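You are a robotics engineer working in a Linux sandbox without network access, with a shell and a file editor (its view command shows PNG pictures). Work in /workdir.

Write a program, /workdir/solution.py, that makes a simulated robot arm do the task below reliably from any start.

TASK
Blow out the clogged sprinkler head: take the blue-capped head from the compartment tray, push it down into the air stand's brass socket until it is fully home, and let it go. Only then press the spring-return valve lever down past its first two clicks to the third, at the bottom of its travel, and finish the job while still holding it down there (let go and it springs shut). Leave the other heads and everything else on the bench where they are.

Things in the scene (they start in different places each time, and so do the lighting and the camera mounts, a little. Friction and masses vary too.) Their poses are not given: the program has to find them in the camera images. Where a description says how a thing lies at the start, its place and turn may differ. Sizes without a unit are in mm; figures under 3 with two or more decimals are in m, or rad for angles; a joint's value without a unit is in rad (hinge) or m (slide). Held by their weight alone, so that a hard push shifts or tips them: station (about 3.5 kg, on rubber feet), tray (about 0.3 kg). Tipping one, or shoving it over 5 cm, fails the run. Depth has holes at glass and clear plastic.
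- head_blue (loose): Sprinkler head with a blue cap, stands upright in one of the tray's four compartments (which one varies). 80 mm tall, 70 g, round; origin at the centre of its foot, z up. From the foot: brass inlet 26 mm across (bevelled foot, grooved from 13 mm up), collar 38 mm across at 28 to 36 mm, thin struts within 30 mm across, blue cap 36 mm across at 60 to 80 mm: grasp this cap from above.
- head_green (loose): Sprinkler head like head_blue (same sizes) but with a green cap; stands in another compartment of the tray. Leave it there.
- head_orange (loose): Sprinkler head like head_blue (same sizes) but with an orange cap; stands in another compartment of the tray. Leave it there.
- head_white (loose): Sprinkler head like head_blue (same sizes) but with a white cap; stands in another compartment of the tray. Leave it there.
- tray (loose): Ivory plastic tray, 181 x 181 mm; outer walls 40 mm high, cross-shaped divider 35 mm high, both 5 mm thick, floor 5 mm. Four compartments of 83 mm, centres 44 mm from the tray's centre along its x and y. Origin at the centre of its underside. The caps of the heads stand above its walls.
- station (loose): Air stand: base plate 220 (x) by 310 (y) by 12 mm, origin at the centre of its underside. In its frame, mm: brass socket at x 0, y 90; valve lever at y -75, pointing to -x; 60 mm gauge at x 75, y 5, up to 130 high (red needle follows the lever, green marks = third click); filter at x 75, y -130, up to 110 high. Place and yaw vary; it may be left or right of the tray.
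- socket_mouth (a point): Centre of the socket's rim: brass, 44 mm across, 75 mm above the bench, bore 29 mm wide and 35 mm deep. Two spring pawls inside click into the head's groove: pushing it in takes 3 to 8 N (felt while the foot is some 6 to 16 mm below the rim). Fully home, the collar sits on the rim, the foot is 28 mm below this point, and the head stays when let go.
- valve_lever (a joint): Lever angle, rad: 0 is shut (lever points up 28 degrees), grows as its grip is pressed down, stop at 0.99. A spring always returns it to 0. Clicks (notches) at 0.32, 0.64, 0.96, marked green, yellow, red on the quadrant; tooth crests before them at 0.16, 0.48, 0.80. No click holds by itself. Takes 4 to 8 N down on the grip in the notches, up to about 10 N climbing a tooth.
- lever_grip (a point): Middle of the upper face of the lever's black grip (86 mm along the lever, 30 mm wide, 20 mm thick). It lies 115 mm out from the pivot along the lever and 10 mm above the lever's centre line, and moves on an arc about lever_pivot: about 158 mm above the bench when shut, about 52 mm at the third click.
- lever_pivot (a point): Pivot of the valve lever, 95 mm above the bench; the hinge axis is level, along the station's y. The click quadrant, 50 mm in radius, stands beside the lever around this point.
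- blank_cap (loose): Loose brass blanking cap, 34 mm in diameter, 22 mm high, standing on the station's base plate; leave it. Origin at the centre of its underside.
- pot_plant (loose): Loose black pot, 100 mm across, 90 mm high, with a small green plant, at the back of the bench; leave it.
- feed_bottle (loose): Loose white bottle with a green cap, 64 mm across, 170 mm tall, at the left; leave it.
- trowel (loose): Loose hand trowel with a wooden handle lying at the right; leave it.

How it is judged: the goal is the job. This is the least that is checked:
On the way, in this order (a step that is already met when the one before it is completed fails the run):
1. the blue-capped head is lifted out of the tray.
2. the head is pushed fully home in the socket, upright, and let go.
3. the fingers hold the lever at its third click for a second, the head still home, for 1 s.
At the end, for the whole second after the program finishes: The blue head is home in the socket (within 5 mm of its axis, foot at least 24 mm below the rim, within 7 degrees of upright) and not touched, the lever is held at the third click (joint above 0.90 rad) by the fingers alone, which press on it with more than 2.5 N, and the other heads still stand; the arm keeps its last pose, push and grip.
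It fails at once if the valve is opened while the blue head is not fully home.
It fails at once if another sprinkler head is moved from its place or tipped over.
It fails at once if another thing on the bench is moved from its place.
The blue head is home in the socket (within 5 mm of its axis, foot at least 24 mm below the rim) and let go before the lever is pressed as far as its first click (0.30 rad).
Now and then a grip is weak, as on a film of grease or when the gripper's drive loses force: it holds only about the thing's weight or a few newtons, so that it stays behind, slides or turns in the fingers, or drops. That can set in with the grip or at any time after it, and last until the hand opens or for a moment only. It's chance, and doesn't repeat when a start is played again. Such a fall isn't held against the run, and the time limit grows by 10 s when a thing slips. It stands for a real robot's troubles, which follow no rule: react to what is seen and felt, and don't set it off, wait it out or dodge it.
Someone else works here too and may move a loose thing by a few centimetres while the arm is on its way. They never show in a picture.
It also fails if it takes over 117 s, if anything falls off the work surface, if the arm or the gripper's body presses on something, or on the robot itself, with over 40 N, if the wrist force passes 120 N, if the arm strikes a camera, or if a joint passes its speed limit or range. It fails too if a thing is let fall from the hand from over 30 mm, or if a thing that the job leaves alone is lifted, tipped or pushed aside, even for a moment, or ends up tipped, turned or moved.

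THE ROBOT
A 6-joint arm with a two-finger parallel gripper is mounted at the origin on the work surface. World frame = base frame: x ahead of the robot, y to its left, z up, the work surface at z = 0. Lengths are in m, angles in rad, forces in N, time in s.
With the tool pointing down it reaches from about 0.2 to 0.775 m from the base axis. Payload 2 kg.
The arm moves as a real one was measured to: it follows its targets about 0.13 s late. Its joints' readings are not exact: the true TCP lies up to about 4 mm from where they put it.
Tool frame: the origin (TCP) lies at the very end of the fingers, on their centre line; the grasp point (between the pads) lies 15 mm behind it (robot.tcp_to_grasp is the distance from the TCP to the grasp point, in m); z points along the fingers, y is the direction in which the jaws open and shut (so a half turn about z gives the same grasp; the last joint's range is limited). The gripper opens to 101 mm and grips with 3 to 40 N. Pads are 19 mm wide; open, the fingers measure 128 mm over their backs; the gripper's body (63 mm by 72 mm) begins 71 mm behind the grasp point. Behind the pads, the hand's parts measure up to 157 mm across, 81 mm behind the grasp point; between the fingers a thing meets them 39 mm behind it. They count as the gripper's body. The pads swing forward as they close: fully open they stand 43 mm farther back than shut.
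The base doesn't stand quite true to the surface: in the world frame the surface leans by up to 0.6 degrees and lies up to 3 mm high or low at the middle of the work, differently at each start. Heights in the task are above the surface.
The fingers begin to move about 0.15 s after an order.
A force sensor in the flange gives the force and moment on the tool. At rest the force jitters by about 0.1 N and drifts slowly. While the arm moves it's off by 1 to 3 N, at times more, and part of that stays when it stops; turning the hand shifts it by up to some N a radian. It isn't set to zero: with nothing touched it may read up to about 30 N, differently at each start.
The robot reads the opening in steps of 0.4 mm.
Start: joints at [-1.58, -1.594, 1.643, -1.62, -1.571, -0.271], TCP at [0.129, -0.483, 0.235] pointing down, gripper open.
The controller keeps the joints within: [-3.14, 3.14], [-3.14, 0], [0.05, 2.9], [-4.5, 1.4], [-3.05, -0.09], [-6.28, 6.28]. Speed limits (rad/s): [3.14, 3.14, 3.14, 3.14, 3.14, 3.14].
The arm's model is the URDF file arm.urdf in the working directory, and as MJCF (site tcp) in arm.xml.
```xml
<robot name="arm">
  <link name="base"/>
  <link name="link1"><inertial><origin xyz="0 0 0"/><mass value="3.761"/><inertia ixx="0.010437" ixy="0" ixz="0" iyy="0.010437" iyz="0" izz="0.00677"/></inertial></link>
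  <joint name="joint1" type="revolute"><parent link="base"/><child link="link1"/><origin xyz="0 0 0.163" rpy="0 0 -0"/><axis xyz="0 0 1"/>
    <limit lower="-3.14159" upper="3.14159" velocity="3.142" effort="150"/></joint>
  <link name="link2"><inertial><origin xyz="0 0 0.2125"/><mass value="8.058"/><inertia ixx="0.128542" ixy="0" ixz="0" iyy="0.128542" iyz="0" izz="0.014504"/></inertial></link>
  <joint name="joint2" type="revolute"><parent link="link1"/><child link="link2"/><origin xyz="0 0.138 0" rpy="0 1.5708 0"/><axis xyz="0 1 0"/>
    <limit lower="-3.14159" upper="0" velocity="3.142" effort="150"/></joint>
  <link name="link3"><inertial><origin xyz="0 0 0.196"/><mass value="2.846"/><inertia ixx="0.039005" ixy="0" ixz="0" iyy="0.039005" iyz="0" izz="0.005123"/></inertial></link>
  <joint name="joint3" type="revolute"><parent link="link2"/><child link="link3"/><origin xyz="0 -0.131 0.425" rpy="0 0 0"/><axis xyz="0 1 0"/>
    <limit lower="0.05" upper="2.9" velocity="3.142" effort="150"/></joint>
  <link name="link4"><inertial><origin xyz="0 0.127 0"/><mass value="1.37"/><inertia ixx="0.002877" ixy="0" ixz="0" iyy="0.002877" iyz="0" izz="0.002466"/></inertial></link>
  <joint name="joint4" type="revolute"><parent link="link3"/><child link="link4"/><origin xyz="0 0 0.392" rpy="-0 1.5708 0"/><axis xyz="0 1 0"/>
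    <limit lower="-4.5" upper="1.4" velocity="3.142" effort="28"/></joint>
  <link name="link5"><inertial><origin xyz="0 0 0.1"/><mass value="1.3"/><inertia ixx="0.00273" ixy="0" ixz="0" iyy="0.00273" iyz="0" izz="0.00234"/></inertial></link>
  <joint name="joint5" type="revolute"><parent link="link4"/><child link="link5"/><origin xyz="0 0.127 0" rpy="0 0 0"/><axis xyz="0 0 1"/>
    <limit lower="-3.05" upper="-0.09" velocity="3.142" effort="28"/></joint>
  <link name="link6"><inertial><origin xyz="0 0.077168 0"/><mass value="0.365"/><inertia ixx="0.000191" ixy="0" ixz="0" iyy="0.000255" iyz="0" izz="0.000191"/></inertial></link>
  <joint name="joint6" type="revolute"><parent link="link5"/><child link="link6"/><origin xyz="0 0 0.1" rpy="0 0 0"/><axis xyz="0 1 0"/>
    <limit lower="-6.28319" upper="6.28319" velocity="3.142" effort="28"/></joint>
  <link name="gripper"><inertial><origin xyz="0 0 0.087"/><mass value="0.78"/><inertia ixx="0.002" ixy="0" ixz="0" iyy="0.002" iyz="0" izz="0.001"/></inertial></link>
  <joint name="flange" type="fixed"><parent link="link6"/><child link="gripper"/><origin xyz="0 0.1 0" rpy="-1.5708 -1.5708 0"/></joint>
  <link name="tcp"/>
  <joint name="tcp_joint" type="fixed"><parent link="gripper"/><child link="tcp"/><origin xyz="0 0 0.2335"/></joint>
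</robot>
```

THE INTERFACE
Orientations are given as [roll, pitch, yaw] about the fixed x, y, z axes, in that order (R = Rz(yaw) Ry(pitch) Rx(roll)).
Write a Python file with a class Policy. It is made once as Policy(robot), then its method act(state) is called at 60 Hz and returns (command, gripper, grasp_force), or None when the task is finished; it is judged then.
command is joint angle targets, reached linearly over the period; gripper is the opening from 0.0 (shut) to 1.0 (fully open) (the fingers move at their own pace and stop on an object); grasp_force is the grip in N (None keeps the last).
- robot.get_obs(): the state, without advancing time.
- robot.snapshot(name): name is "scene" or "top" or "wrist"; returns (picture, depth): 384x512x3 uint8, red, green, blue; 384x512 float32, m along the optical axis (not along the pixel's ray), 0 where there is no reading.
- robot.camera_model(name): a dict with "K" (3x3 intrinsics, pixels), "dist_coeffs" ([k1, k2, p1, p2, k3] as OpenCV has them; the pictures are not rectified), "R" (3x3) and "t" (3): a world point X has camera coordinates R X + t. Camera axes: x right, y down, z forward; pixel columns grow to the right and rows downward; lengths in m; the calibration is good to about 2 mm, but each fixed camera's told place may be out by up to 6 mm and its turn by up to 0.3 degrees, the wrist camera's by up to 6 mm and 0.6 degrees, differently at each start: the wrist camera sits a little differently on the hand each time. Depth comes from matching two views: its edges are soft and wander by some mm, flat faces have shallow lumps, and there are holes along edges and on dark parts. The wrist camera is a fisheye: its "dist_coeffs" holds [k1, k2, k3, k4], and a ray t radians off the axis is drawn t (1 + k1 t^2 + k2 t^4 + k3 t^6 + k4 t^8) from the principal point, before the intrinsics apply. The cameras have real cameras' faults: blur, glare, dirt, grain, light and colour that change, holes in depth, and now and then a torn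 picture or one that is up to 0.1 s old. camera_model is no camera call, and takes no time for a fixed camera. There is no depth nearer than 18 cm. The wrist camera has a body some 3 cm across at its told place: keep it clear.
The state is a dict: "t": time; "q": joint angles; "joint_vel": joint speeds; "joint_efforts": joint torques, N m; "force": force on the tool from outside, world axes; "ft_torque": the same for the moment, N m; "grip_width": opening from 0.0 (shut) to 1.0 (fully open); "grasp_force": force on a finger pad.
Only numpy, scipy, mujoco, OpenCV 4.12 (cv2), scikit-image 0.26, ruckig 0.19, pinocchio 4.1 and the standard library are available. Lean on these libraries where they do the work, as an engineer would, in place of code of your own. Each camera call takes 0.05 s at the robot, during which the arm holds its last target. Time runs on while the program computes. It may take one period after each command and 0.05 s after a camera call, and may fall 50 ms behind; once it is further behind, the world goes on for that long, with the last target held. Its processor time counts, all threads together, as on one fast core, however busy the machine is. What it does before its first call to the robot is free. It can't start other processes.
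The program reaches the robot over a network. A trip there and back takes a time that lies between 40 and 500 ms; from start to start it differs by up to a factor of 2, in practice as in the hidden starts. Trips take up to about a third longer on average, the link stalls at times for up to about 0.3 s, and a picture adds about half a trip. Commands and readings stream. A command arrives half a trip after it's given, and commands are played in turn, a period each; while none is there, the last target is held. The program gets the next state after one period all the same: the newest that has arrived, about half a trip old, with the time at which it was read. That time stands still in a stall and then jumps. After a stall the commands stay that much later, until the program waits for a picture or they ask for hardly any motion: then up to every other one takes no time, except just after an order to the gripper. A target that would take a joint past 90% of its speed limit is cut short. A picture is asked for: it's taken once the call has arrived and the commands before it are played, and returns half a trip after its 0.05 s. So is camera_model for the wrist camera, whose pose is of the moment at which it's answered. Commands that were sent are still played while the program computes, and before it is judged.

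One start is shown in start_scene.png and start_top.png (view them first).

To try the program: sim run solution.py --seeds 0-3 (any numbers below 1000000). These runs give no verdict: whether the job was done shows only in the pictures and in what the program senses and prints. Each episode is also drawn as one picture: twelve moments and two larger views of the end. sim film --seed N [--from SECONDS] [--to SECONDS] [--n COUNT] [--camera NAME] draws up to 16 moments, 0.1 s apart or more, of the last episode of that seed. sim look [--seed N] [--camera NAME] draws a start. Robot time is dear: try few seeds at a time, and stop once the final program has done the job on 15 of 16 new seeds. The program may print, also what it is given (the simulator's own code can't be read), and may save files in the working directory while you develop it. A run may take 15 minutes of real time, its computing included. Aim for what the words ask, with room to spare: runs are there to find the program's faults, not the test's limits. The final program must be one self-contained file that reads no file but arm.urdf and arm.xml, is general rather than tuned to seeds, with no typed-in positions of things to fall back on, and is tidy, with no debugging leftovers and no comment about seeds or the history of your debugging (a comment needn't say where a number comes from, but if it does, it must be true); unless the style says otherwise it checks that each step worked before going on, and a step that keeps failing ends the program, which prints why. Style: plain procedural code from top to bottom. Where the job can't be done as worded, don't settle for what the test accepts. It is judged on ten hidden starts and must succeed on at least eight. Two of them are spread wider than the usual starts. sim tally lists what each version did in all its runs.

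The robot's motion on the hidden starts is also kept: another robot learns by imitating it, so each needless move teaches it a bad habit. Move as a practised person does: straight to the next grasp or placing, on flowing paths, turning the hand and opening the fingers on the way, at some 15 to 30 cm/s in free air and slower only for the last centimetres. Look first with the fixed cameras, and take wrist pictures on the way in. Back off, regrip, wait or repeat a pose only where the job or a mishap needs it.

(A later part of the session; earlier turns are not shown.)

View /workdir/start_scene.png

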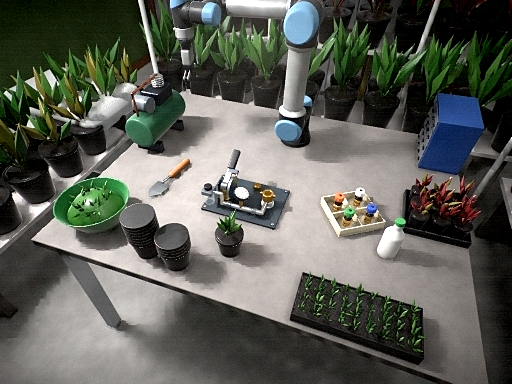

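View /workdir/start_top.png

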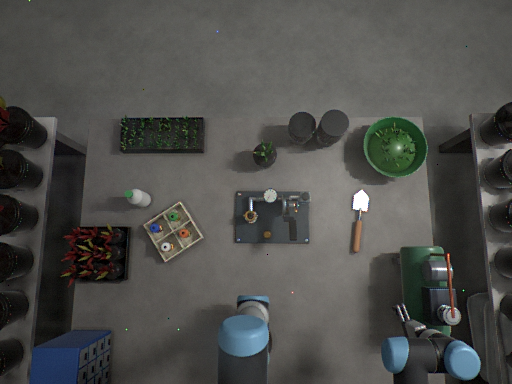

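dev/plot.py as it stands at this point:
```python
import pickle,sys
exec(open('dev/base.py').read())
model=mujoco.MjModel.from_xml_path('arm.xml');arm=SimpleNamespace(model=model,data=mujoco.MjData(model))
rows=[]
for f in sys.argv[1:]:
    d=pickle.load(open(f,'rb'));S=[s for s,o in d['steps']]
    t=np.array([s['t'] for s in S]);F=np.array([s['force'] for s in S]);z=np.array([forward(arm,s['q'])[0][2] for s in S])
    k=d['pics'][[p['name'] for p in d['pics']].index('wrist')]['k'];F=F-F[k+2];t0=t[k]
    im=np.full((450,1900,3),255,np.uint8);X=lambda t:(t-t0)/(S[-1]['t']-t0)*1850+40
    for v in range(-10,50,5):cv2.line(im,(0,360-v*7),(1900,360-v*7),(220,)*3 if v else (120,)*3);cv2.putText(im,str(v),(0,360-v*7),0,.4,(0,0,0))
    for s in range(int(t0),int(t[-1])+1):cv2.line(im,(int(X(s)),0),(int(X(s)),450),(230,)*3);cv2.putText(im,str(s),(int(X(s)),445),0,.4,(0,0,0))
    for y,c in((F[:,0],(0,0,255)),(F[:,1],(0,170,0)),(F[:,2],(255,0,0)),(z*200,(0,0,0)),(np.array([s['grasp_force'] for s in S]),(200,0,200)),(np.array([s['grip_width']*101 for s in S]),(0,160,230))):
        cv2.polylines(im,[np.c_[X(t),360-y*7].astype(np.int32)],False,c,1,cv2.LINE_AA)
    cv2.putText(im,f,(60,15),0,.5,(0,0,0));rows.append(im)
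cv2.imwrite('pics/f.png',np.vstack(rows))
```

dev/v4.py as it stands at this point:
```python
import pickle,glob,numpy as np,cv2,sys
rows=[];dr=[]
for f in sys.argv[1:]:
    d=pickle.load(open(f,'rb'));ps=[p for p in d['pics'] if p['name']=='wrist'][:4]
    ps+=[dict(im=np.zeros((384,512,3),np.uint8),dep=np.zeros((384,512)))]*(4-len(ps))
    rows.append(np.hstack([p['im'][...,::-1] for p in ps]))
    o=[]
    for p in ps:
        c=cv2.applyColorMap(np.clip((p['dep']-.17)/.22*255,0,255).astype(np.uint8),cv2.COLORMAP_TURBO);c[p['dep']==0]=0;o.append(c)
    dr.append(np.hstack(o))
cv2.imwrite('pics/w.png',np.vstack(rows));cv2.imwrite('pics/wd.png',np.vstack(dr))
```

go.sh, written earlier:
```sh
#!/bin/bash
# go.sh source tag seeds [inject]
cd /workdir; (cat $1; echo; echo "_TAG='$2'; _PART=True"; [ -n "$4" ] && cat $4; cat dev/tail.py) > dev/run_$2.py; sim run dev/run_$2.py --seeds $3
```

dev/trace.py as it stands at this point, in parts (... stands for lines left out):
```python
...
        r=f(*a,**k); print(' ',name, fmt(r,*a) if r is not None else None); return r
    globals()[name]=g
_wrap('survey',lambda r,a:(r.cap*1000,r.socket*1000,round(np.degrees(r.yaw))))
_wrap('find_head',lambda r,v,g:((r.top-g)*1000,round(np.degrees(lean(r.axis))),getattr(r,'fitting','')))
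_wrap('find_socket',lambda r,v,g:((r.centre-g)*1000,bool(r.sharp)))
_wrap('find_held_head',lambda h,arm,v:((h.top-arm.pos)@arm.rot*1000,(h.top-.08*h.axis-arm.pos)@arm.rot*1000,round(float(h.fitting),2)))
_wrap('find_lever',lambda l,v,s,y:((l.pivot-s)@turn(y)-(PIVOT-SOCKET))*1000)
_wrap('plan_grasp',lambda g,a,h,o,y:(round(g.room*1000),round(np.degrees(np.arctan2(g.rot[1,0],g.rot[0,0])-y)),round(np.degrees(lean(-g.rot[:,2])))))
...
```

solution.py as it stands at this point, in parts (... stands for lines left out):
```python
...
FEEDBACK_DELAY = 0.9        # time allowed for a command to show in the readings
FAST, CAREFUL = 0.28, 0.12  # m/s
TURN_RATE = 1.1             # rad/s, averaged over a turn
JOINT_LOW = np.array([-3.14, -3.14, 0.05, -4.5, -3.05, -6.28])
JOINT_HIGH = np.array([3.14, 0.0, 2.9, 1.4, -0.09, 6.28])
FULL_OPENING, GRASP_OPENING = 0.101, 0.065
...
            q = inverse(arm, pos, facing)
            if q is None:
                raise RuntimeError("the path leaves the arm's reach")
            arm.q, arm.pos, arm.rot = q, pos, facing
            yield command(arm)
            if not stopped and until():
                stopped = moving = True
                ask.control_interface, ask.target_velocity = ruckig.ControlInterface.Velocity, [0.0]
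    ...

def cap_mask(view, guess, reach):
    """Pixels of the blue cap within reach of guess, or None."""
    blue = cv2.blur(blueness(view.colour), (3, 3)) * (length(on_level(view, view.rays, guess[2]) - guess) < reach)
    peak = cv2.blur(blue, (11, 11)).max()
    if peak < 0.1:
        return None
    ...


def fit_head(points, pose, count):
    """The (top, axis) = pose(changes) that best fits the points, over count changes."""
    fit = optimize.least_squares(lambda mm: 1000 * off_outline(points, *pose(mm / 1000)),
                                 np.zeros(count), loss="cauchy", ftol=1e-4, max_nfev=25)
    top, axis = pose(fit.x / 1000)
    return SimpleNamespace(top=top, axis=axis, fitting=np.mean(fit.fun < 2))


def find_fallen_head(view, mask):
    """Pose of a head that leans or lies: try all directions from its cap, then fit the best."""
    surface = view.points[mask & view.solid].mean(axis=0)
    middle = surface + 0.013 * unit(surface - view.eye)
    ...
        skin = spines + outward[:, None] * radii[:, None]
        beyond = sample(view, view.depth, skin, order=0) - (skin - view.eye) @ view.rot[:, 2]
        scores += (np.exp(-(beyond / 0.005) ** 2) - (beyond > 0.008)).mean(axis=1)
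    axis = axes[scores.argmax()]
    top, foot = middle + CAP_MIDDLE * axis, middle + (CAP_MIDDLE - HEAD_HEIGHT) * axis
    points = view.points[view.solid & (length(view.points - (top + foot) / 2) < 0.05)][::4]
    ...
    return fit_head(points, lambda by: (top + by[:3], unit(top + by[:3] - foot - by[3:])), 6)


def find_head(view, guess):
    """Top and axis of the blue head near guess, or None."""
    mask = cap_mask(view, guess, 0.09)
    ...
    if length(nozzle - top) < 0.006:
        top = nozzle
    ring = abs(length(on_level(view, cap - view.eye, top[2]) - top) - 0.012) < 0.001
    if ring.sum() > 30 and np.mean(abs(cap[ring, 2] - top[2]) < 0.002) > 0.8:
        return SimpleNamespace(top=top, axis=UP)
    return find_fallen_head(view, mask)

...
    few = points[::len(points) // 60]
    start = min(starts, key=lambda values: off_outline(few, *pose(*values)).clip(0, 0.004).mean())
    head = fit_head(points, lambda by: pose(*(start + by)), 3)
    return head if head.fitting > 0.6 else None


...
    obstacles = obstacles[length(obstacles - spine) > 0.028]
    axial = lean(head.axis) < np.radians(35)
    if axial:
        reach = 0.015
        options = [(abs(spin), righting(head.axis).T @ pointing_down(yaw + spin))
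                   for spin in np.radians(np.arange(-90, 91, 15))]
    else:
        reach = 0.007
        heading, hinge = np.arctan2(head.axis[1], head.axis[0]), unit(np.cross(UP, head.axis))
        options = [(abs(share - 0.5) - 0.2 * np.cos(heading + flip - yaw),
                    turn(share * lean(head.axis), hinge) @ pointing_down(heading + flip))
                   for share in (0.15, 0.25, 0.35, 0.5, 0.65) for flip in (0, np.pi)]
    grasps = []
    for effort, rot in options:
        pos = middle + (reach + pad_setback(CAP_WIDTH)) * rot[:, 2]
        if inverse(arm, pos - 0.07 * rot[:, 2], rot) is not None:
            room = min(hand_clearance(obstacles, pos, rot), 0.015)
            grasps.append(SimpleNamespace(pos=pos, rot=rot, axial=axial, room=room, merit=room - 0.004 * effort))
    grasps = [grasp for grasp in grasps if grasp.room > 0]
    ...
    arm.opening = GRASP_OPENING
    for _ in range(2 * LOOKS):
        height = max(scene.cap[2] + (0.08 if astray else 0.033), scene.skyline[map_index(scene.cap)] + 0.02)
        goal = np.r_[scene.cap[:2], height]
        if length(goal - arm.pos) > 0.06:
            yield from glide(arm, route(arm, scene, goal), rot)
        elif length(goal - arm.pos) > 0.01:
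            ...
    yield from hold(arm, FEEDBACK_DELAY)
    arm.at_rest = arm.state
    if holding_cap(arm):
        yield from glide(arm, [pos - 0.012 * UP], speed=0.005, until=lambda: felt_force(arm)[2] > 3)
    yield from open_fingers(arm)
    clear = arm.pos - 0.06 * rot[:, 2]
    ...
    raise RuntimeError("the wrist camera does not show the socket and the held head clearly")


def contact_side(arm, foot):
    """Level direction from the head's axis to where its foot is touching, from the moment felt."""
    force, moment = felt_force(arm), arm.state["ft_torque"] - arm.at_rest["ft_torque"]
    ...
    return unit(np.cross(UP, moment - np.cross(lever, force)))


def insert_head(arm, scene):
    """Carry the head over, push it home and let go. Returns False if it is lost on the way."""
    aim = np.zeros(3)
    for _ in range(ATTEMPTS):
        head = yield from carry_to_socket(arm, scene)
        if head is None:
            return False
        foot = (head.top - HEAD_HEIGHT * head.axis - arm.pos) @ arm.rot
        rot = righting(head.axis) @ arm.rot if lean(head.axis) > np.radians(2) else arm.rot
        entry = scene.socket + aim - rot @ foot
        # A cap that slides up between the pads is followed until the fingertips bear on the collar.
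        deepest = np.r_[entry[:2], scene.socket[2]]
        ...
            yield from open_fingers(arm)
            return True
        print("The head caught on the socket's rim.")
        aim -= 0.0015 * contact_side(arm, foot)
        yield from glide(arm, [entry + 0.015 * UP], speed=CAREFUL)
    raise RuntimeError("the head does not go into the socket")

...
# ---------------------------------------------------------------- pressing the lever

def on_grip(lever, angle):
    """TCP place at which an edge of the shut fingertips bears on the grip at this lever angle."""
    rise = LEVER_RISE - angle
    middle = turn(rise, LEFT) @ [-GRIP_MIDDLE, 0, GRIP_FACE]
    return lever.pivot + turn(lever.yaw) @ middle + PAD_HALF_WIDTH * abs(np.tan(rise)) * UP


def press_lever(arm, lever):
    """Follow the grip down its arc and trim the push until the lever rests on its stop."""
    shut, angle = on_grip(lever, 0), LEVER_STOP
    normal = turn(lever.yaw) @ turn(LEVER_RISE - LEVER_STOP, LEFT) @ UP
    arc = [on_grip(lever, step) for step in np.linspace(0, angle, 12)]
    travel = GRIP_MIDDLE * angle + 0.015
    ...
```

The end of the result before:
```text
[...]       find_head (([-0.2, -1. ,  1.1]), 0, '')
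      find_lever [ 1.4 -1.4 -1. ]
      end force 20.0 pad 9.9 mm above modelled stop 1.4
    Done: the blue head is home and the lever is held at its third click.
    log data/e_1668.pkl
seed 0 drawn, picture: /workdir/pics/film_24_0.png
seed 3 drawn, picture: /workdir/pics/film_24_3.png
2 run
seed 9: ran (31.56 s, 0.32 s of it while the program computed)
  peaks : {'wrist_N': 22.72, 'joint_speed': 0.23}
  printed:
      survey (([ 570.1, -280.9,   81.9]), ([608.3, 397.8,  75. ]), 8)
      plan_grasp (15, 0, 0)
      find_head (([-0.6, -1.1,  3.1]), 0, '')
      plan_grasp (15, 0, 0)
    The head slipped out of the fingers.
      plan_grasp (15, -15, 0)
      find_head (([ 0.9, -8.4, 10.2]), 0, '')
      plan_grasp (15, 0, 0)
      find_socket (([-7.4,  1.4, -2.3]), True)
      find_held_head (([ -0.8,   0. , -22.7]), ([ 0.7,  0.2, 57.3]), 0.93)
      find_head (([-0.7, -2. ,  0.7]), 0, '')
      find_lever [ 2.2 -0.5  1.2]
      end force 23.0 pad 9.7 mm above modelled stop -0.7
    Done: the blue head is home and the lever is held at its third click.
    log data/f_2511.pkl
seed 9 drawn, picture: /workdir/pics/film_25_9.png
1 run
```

View /workdir/pics/film_24_0.png

```bash
cd /workdir; python3 dev/plot.py data/d_8789.pkl data/e_3059.pkl data/e_1668.pkl data/f_2511.pkl; python3 dev/v4.py data/d_8789.pkl data/e_3059.pkl data/e_1668.pkl data/f_2511.pkl
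```

View /workdir/pics/w.png

View /workdir/pics/f.png

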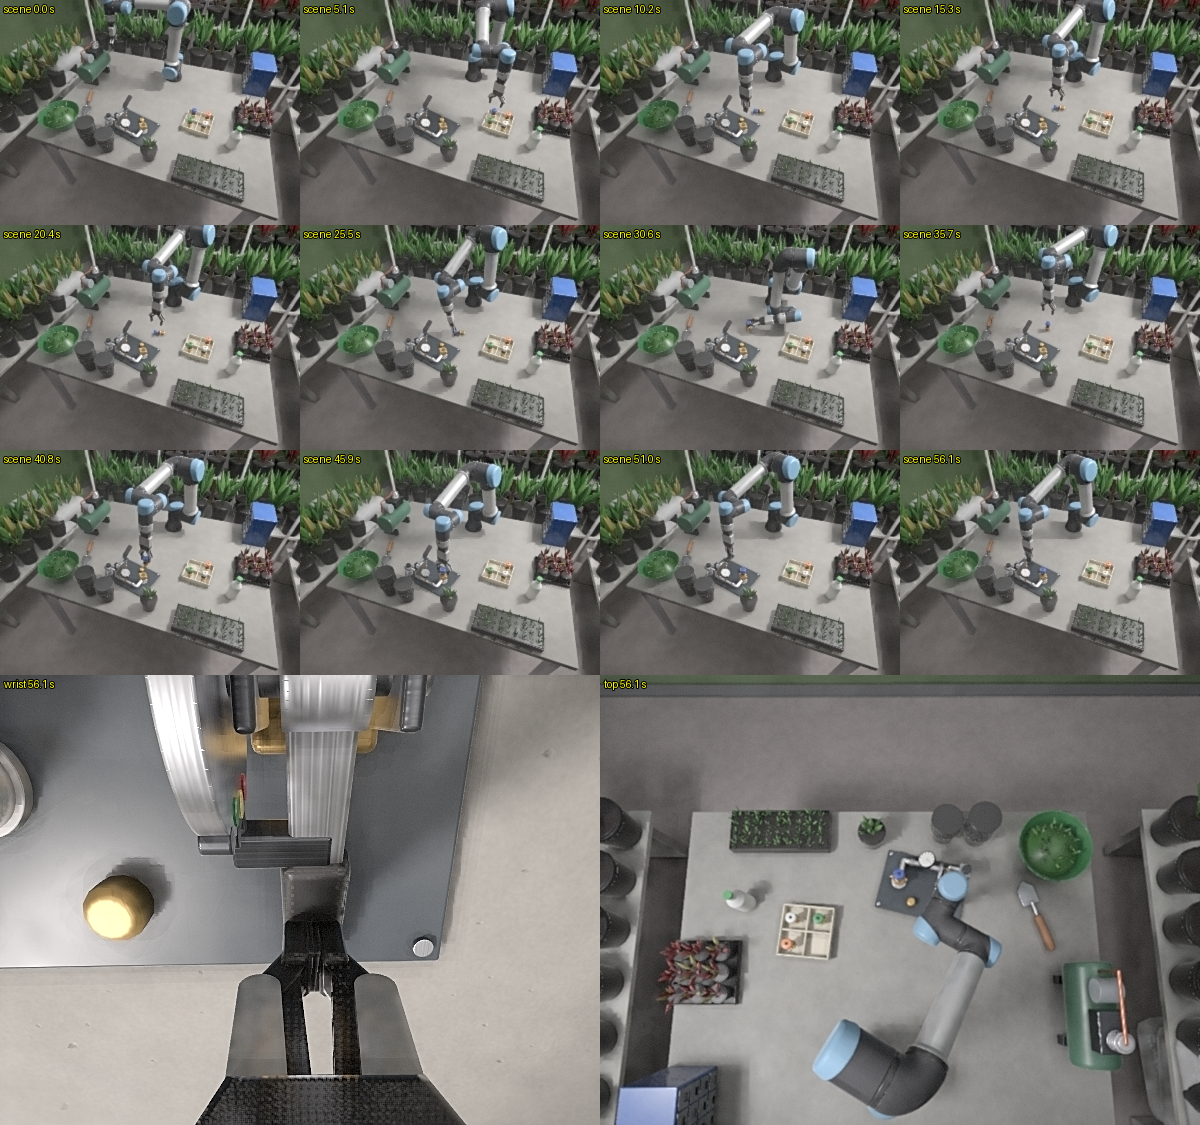

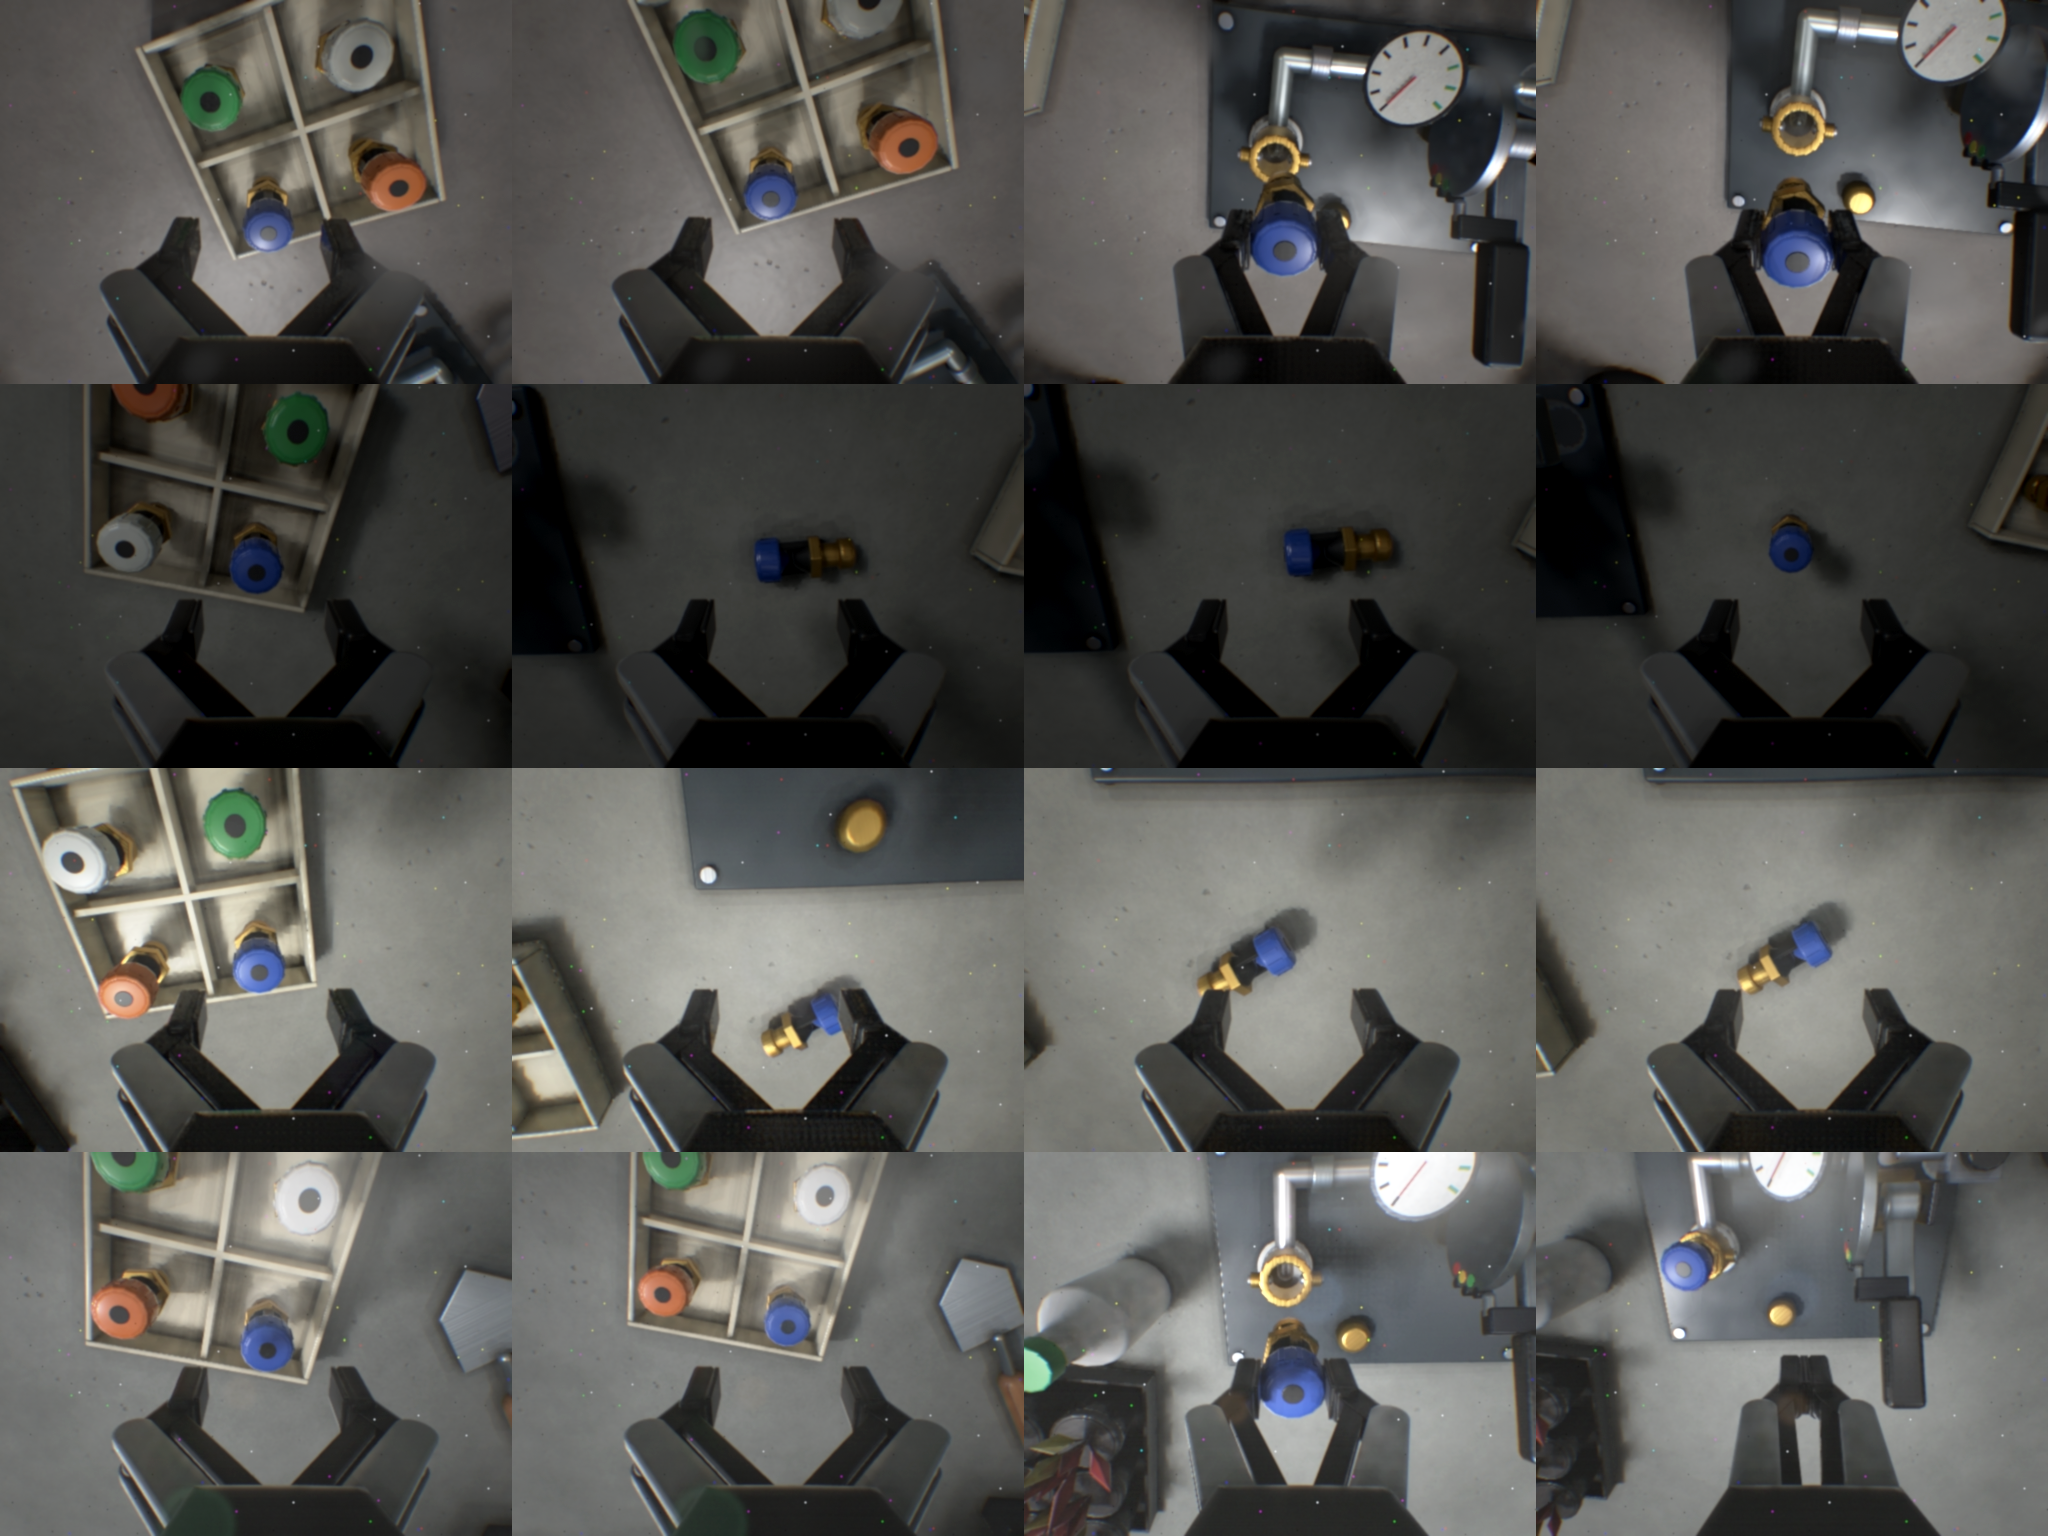

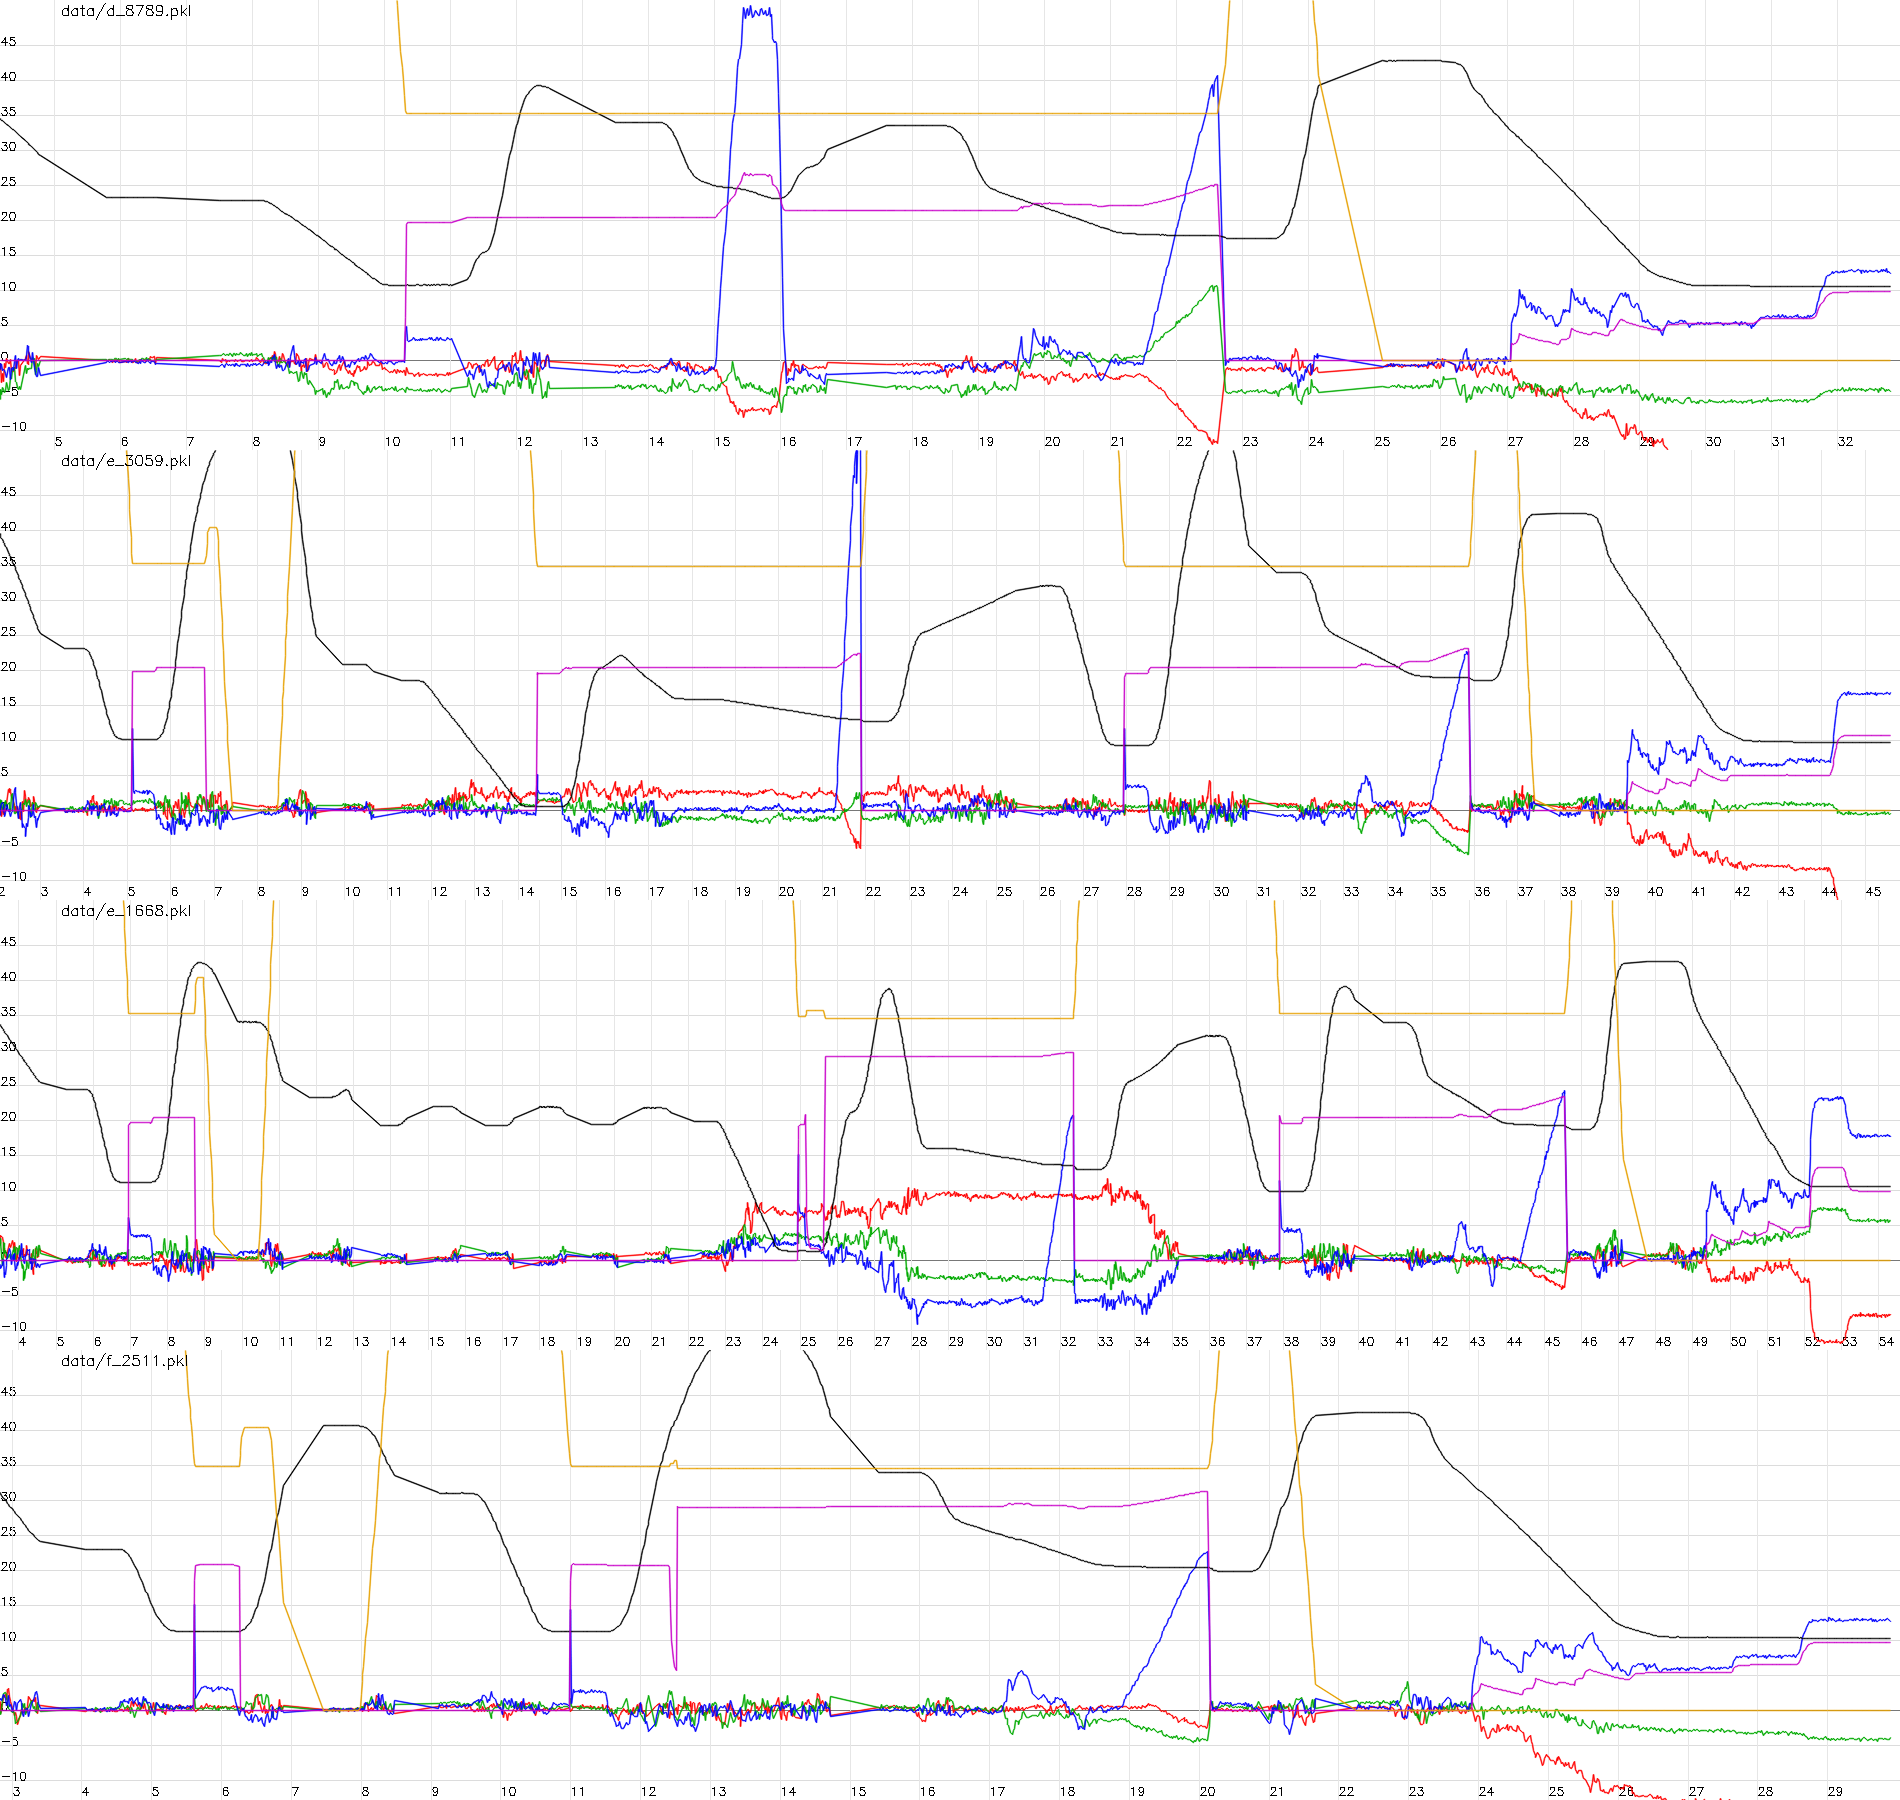

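```bash
cd /workdir; python3 - <<'E'
s=open('solution.py').read()
def rep(a,b):
    global s
    assert s.count(a)==1,a
    s=s.replace(a,b)
a=s.index("def contact_side");b=s.index("def insert_head");s=s[:a]+s[b:]
rep("    aim = np.zeros(3)\n","");rep("scene.socket + aim - rot","scene.socket - rot");rep("        aim -= 0.0015 * contact_side(arm, foot)\n","")
a=s.index("    axis = axes[scores.argmax()]");b=s.index("def find_head(")
s=s[:a]+'''    points = view.points[view.solid & (length(view.points - middle) < HEAD_HEIGHT)][::4]
    heads = []
    for band in (rise < -0.2, abs(rise) < 0.2, abs(rise - 0.45) < 0.25, rise > 0.7):
        axis = axes[band][scores[band].argmax()]
        top = middle + CAP_MIDDLE * axis
        near = points[off_outline(points, top, axis) < 0.006]
        if len(near) > 50:
            heads.append(fit_head(near, lambda by: (top + by[:3], unit(HEAD_HEIGHT * axis + by[3:])), 6))
    return max((head for head in heads if head.fitting.mean() > 0.6),
               key=lambda head: head.fitting.sum() * head.fitting.mean(), default=None)


'''+s[b:]
rep("fitting=np.mean(fit.fun < 2))","fitting=fit.fun < 2)");rep("head if head.fitting > 0.6","head if head.fitting.mean() > 0.6")
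rep('''"""The (top, axis) = pose(changes) that best fits the points, over count changes."""''','''"""The (top, axis) = pose(count changes) that best suits the points, and which of them fit it."""''')
rep('''"""Pose of a head that leans or lies: try all directions from its cap, then fit the best."""''','''"""Pose of a head that leans or lies, or None: try all directions from its cap, then fit the best."""''')
rep('''    blue = cv2.blur(blueness(view.colour), (3, 3)) * (length(on_level(view, view.rays, guess[2]) - guess) < reach)
''','''    around = length(on_level(view, view.rays, guess[2]) - guess) < reach
    blue = cv2.blur(blueness(view.colour), (3, 3))
    blue = (blue - max(np.median(blue), 0)) * around
''')
rep("    if ring.sum() > 30 and np.mean(abs(cap[ring, 2] - top[2]) < 0.002) > 0.8:\n","    flat = ring.sum() > 30 and np.mean(abs(cap[ring, 2] - top[2]) < 0.002) > 0.8\n    if flat and top[2] > HEAD_HEIGHT - 0.02:\n")
rep('''        reach = 0.015
''','''        reach, ample = 0.015, 0.015
''')
rep('''        reach = 0.007
''','''        reach, ample = 0.007, 0.007
''')
rep("(abs(share - 0.5) - 0.2 * np.cos","(2 * abs(share - 0.45) - 0.2 * np.cos");rep("(0.15, 0.25, 0.35, 0.5, 0.65)","(0.15, 0.3, 0.45, 0.6)")
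rep("pos, rot), 0.015)","pos, rot), ample)")
rep('''            arm.q, arm.pos, arm.rot = q, pos, facing
            yield command(arm)
''','''            arm.pos, arm.rot = pos, facing
            periods = 1 + int(abs(q - arm.q).max() / (JOINT_RATE * PERIOD))
            for between in np.linspace(arm.q, q, periods + 1)[1:]:
                arm.q = between
                yield command(arm)
''')
rep("JOINT_LOW =","JOINT_RATE = 2.0            # rad/s, at most\nJOINT_LOW =")
a=s.index("    middle = turn(rise, LEFT)");b=s.index("def press_lever")
s=s[:a]+'''    edge = np.array([np.copysign(PAD_HALF_WIDTH, -rise), 0, 0])
    return lever.pivot + turn(lever.yaw) @ (turn(rise, LEFT) @ (edge + [-GRIP_MIDDLE, 0, GRIP_FACE]) - edge)


'''+s[b:]
rep('"""TCP place at which an edge of the shut fingertips bears on the grip at this lever angle."""','"""TCP place at this lever angle, the shut fingertips rocking from edge to edge on the grip."""')
rep("on_grip(lever, 0), LEVER_STOP\n","on_grip(lever, 0), LEVER_STOP + 0.004\n")
rep("speed=0.005, until","speed=0.004, until")
rep("        goal = np.r_[scene.cap[:2], height]\n","        goal = np.r_[scene.cap[:2], height] - 0.025 * astray * rot[:, 0]\n")
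open('solution.py','w').write(s)
E
sed -i "/contact_side/d; s/getattr(r,'fitting','')/round(float(np.mean(getattr(r,'fitting',1))),2)/; s/float(h.fitting)/float(h.fitting.mean())/" dev/trace.py
cat > dev/t3.py <<'E'
import pickle,glob,sys,time
sys.path.insert(0,'.');from solution import *
np.set_printoptions(precision=3,suppress=True)
model=mujoco.MjModel.from_xml_path('arm.xml');arm=SimpleNamespace(model=model,data=mujoco.MjData(model))
for f in sys.argv[1:]:
    d=pickle.load(open(f,'rb'));arm.robot=SimpleNamespace(camera_model=lambda n:d['cams'][n]);arm.pos,arm.rot=forward(arm,d['camq']);cam=read_wrist_camera(arm);P=d['pics']
    true_up_mount(cam,P[1]['dep']);print(f)
    for p in P:
        if p['name']=='wrist' and p['st']['grip_width']>.6:
            arm.pos,arm.rot=forward(arm,p['st']['q']);v=make_view(cam,p['im'],p['dep'],arm.pos+arm.rot@cam.pos,arm.rot@cam.rot)
            t=time.time();h=find_head(v,arm.pos-.06*UP);print('  ',h and (h.top,h.axis,np.mean(getattr(h,'fitting',1)).round(2)),round(time.time()-t,2))
E
python3 dev/t3.py data/e_*
mk(){ cat > dev/i_$1.py <<E
def _inject(s,st,o):
    a=s.p.arm;m=s.mem
    if 'p0' not in m and holding_cap(a) and a.opening==0: m['p0']=a.pos.copy()
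    if 'p0' in m and 'k' not in m and ($2): m['k']=0
    if 'k' in m and m['k']<$3:
        m['k']+=1; return (o[0],.40,o[2])
    return o
E
}
mk tray "a.pos[2]-m['p0'][2]>.03" 14
mk stn "length(a.pos[:2]-m['p0'][:2])>.36" 14
mk sock "len(s.log['pics'])>2 and a.pos[2]<.116" 30
dev/go.sh solution.py g 4,2 dev/i_tray.py; dev/go.sh solution.py h 7 dev/i_stn.py; dev/go.sh solution.py i 5 dev/i_sock.py
```

```text
data/e_1668.pkl
   (array([0.437, 0.255, 0.085]), array([0., 0., 1.]), np.float64(1.0)) 0.03
   (array([ 0.446, -0.035,  0.014]), array([ 0.306, -0.952, -0.024]), np.float64(0.7)) 0.17
   (array([ 0.446, -0.035,  0.016]), array([ 0.302, -0.953, -0.02 ]), np.float64(0.82)) 0.24
   (array([ 0.446, -0.035,  0.016]), array([ 0.302, -0.953, -0.02 ]), np.float64(0.81)) 0.19
   (array([ 0.446, -0.035,  0.016]), array([ 0.301, -0.954, -0.015]), np.float64(0.84)) 0.23
   (array([ 0.446, -0.035,  0.016]), array([ 0.299, -0.954, -0.021]), np.float64(0.8)) 0.19
   (array([ 0.446, -0.035,  0.016]), array([ 0.297, -0.955, -0.019]), np.float64(0.85)) 0.24
   (array([ 0.446, -0.035,  0.016]), array([ 0.305, -0.952, -0.022]), np.float64(0.81)) 0.21
   (array([ 0.446, -0.036,  0.016]), array([ 0.295, -0.955, -0.012]), np.float64(0.82)) 0.21
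   (array([ 0.421, -0.09 ,  0.078]), array([0., 0., 1.]), np.float64(1.0)) 0.02
data/e_3059.pkl
   (array([ 0.477, -0.306,  0.08 ]), array([0., 0., 1.]), np.float64(1.0)) 0.02
   (array([0.446, 0.011, 0.013]), array([-0.137,  0.991,  0.007]), np.float64(0.81)) 0.19
   (array([0.446, 0.011, 0.013]), array([-0.14,  0.99,  0.01]), np.float64(0.8)) 0.2
   (array([0.448, 0.005, 0.075]), array([0., 0., 1.]), np.float64(1.0)) 0.02
seed 4: ran (31.43 s, 0.27 s of it while the program computed)
  peaks : {'wrist_N': 24.05, 'joint_speed': 0.22}
  printed:
      survey (([642.6, 151.3,  81. ]), ([ 581.1, -112.8,   75. ]), -12)
      plan_grasp (15, 0, 0)
      find_head (([4. , 6.2, 0.6]), 0, 1.0)
      plan_grasp (15, 0, 0)
    The head slipped out of the fingers.
      plan_grasp (15, 0, 0)
      find_head (([-4.3,  3.1, -2.4]), 0, 1.0)
      plan_grasp (15, 0, 0)
      find_socket (([6.3, 4.2, 3.5]), True)
      find_held_head (([ -0.2,  -0.2, -27.7]), ([-0.1, -0.8, 52.3]), 0.92)
      find_head (([-0.4, -0.4,  0.6]), 0, 1.0)
      find_lever [2.8 1.7 1. ]
      end force 21.7 pad 9.8 mm above modelled stop -1.4
    Done: the blue head is home and the lever is held at its third click.
    log data/g_2622.pkl
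seed 2: ran (33.53 s, 0.28 s of it while the program computed)
  peaks : {'wrist_N': 36.96, 'joint_speed': 0.26}
  printed:
      survey (([546.8, 239.4,  89.4]), ([ 544.5, -171.8,   75. ]), -12)
      plan_grasp (15, 0, 0)
      find_head (([-9.3,  2.9, -9.8]), 0, 1.0)
      plan_grasp (15, 0, 0)
    The head slipped out of the fingers.
      plan_grasp (15, 0, 0)
      find_head (([-11.3,  -2. ,   3.2]), 0, 1.0)
      plan_grasp (15, 0, 0)
      find_socket (([-5.7,  1.7, -5.7]), True)
      find_held_head (([ -0.2,  -0.6, -28.7]), ([ 0.1,  0.2, 51.3]), 0.98)
      find_head (([-0.1, -1.1,  0.3]), 0, 1.0)
      find_lever [ 0.2 -1.4 -0.1]
      end force 20.9 pad 9.5 mm above modelled stop 0.2
    Done: the blue head is home and the lever is held at its third click.
    log data/g_5058.pkl
seed 2 drawn, picture: /workdir/pics/film_27_2.png
seed 4 drawn, picture: /workdir/pics/film_27_4.png
2 run
seed 7: ran (52.79 s, 1.05 s of it while the program computed)
  peaks : {'wrist_N': 34.93, 'joint_speed': 0.42}
  printed:
      survey (([ 525.1, -145.2,   79.9]), ([615.7, 314.3,  75. ]), -8)
      plan_grasp (15, 0, 0)
      find_head (([3.9, 2.1, 4. ]), 0, 1.0)
      plan_grasp (15, 0, 0)
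    The head slipped out of the fingers.
      plan_grasp (15, -15, 0)
      find_head (([-15.7,  80.2, -19.3]), 90, 0.7)
      find_head (([ 12.5,  92.8, -10.1]), 90, 0.62)
      find_head (([ 1.9,  0.5, -0.7]), 90, 0.76)
      plan_grasp (7, -17, 27)
      plan_grasp (15, 0, 0)
      find_head (([-7.2,  1.1,  0.3]), 0, 1.0)
      plan_grasp (15, 0, 0)
      find_socket (([-2. ,  5.4,  1.1]), True)
      find_held_head (([  1.2,   0.2, -29.3]), ([ 1.1, -0. , 50.7]), 0.97)
      find_head (([-0.5, -0.2,  0.4]), 0, 1.0)
      find_lever [ 1.7 -0.4 -0.8]
      end force 20.8 pad 10.2 mm above modelled stop -0.1
    Done: the blue head is home and the lever is held at its third click.
    log data/h_8064.pkl
seed 7 drawn, picture: /workdir/pics/film_28_7.png
1 run
seed 5: ran (23.57 s, 0.72 s of it while the program computed)
  peaks : {'wrist_N': 5.47, 'joint_speed': 0.58}
  printed:
      survey (([ 635.3, -193.7,   79.9]), ([608.5, 210. ,  75. ]), -6)
      plan_grasp (15, 0, 0)
      find_head (([ 6.2,  1.7, -1.1]), 0, 1.0)
      plan_grasp (15, 0, 0)
      find_socket (([-0.3,  4.6, -2.5]), True)
      find_held_head (([  0.2,   0.1, -29.4]), ([-0.8, -0.9, 50.6]), 0.95)
    The head slipped out of the fingers.
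      plan_grasp (15, 0, 0)
      find_head (([ 12.5,  -6. , -24.3]), 90, 0.83)
      find_head (([ 0.8, -1. ,  2.6]), 90, 0.88)
      plan_grasp (5, 0, 13)
    Stopped: the path leaves the arm's reach.
    log data/i_4422.pkl
seed 5 drawn, picture: /workdir/pics/film_29_5.png
1 run
```

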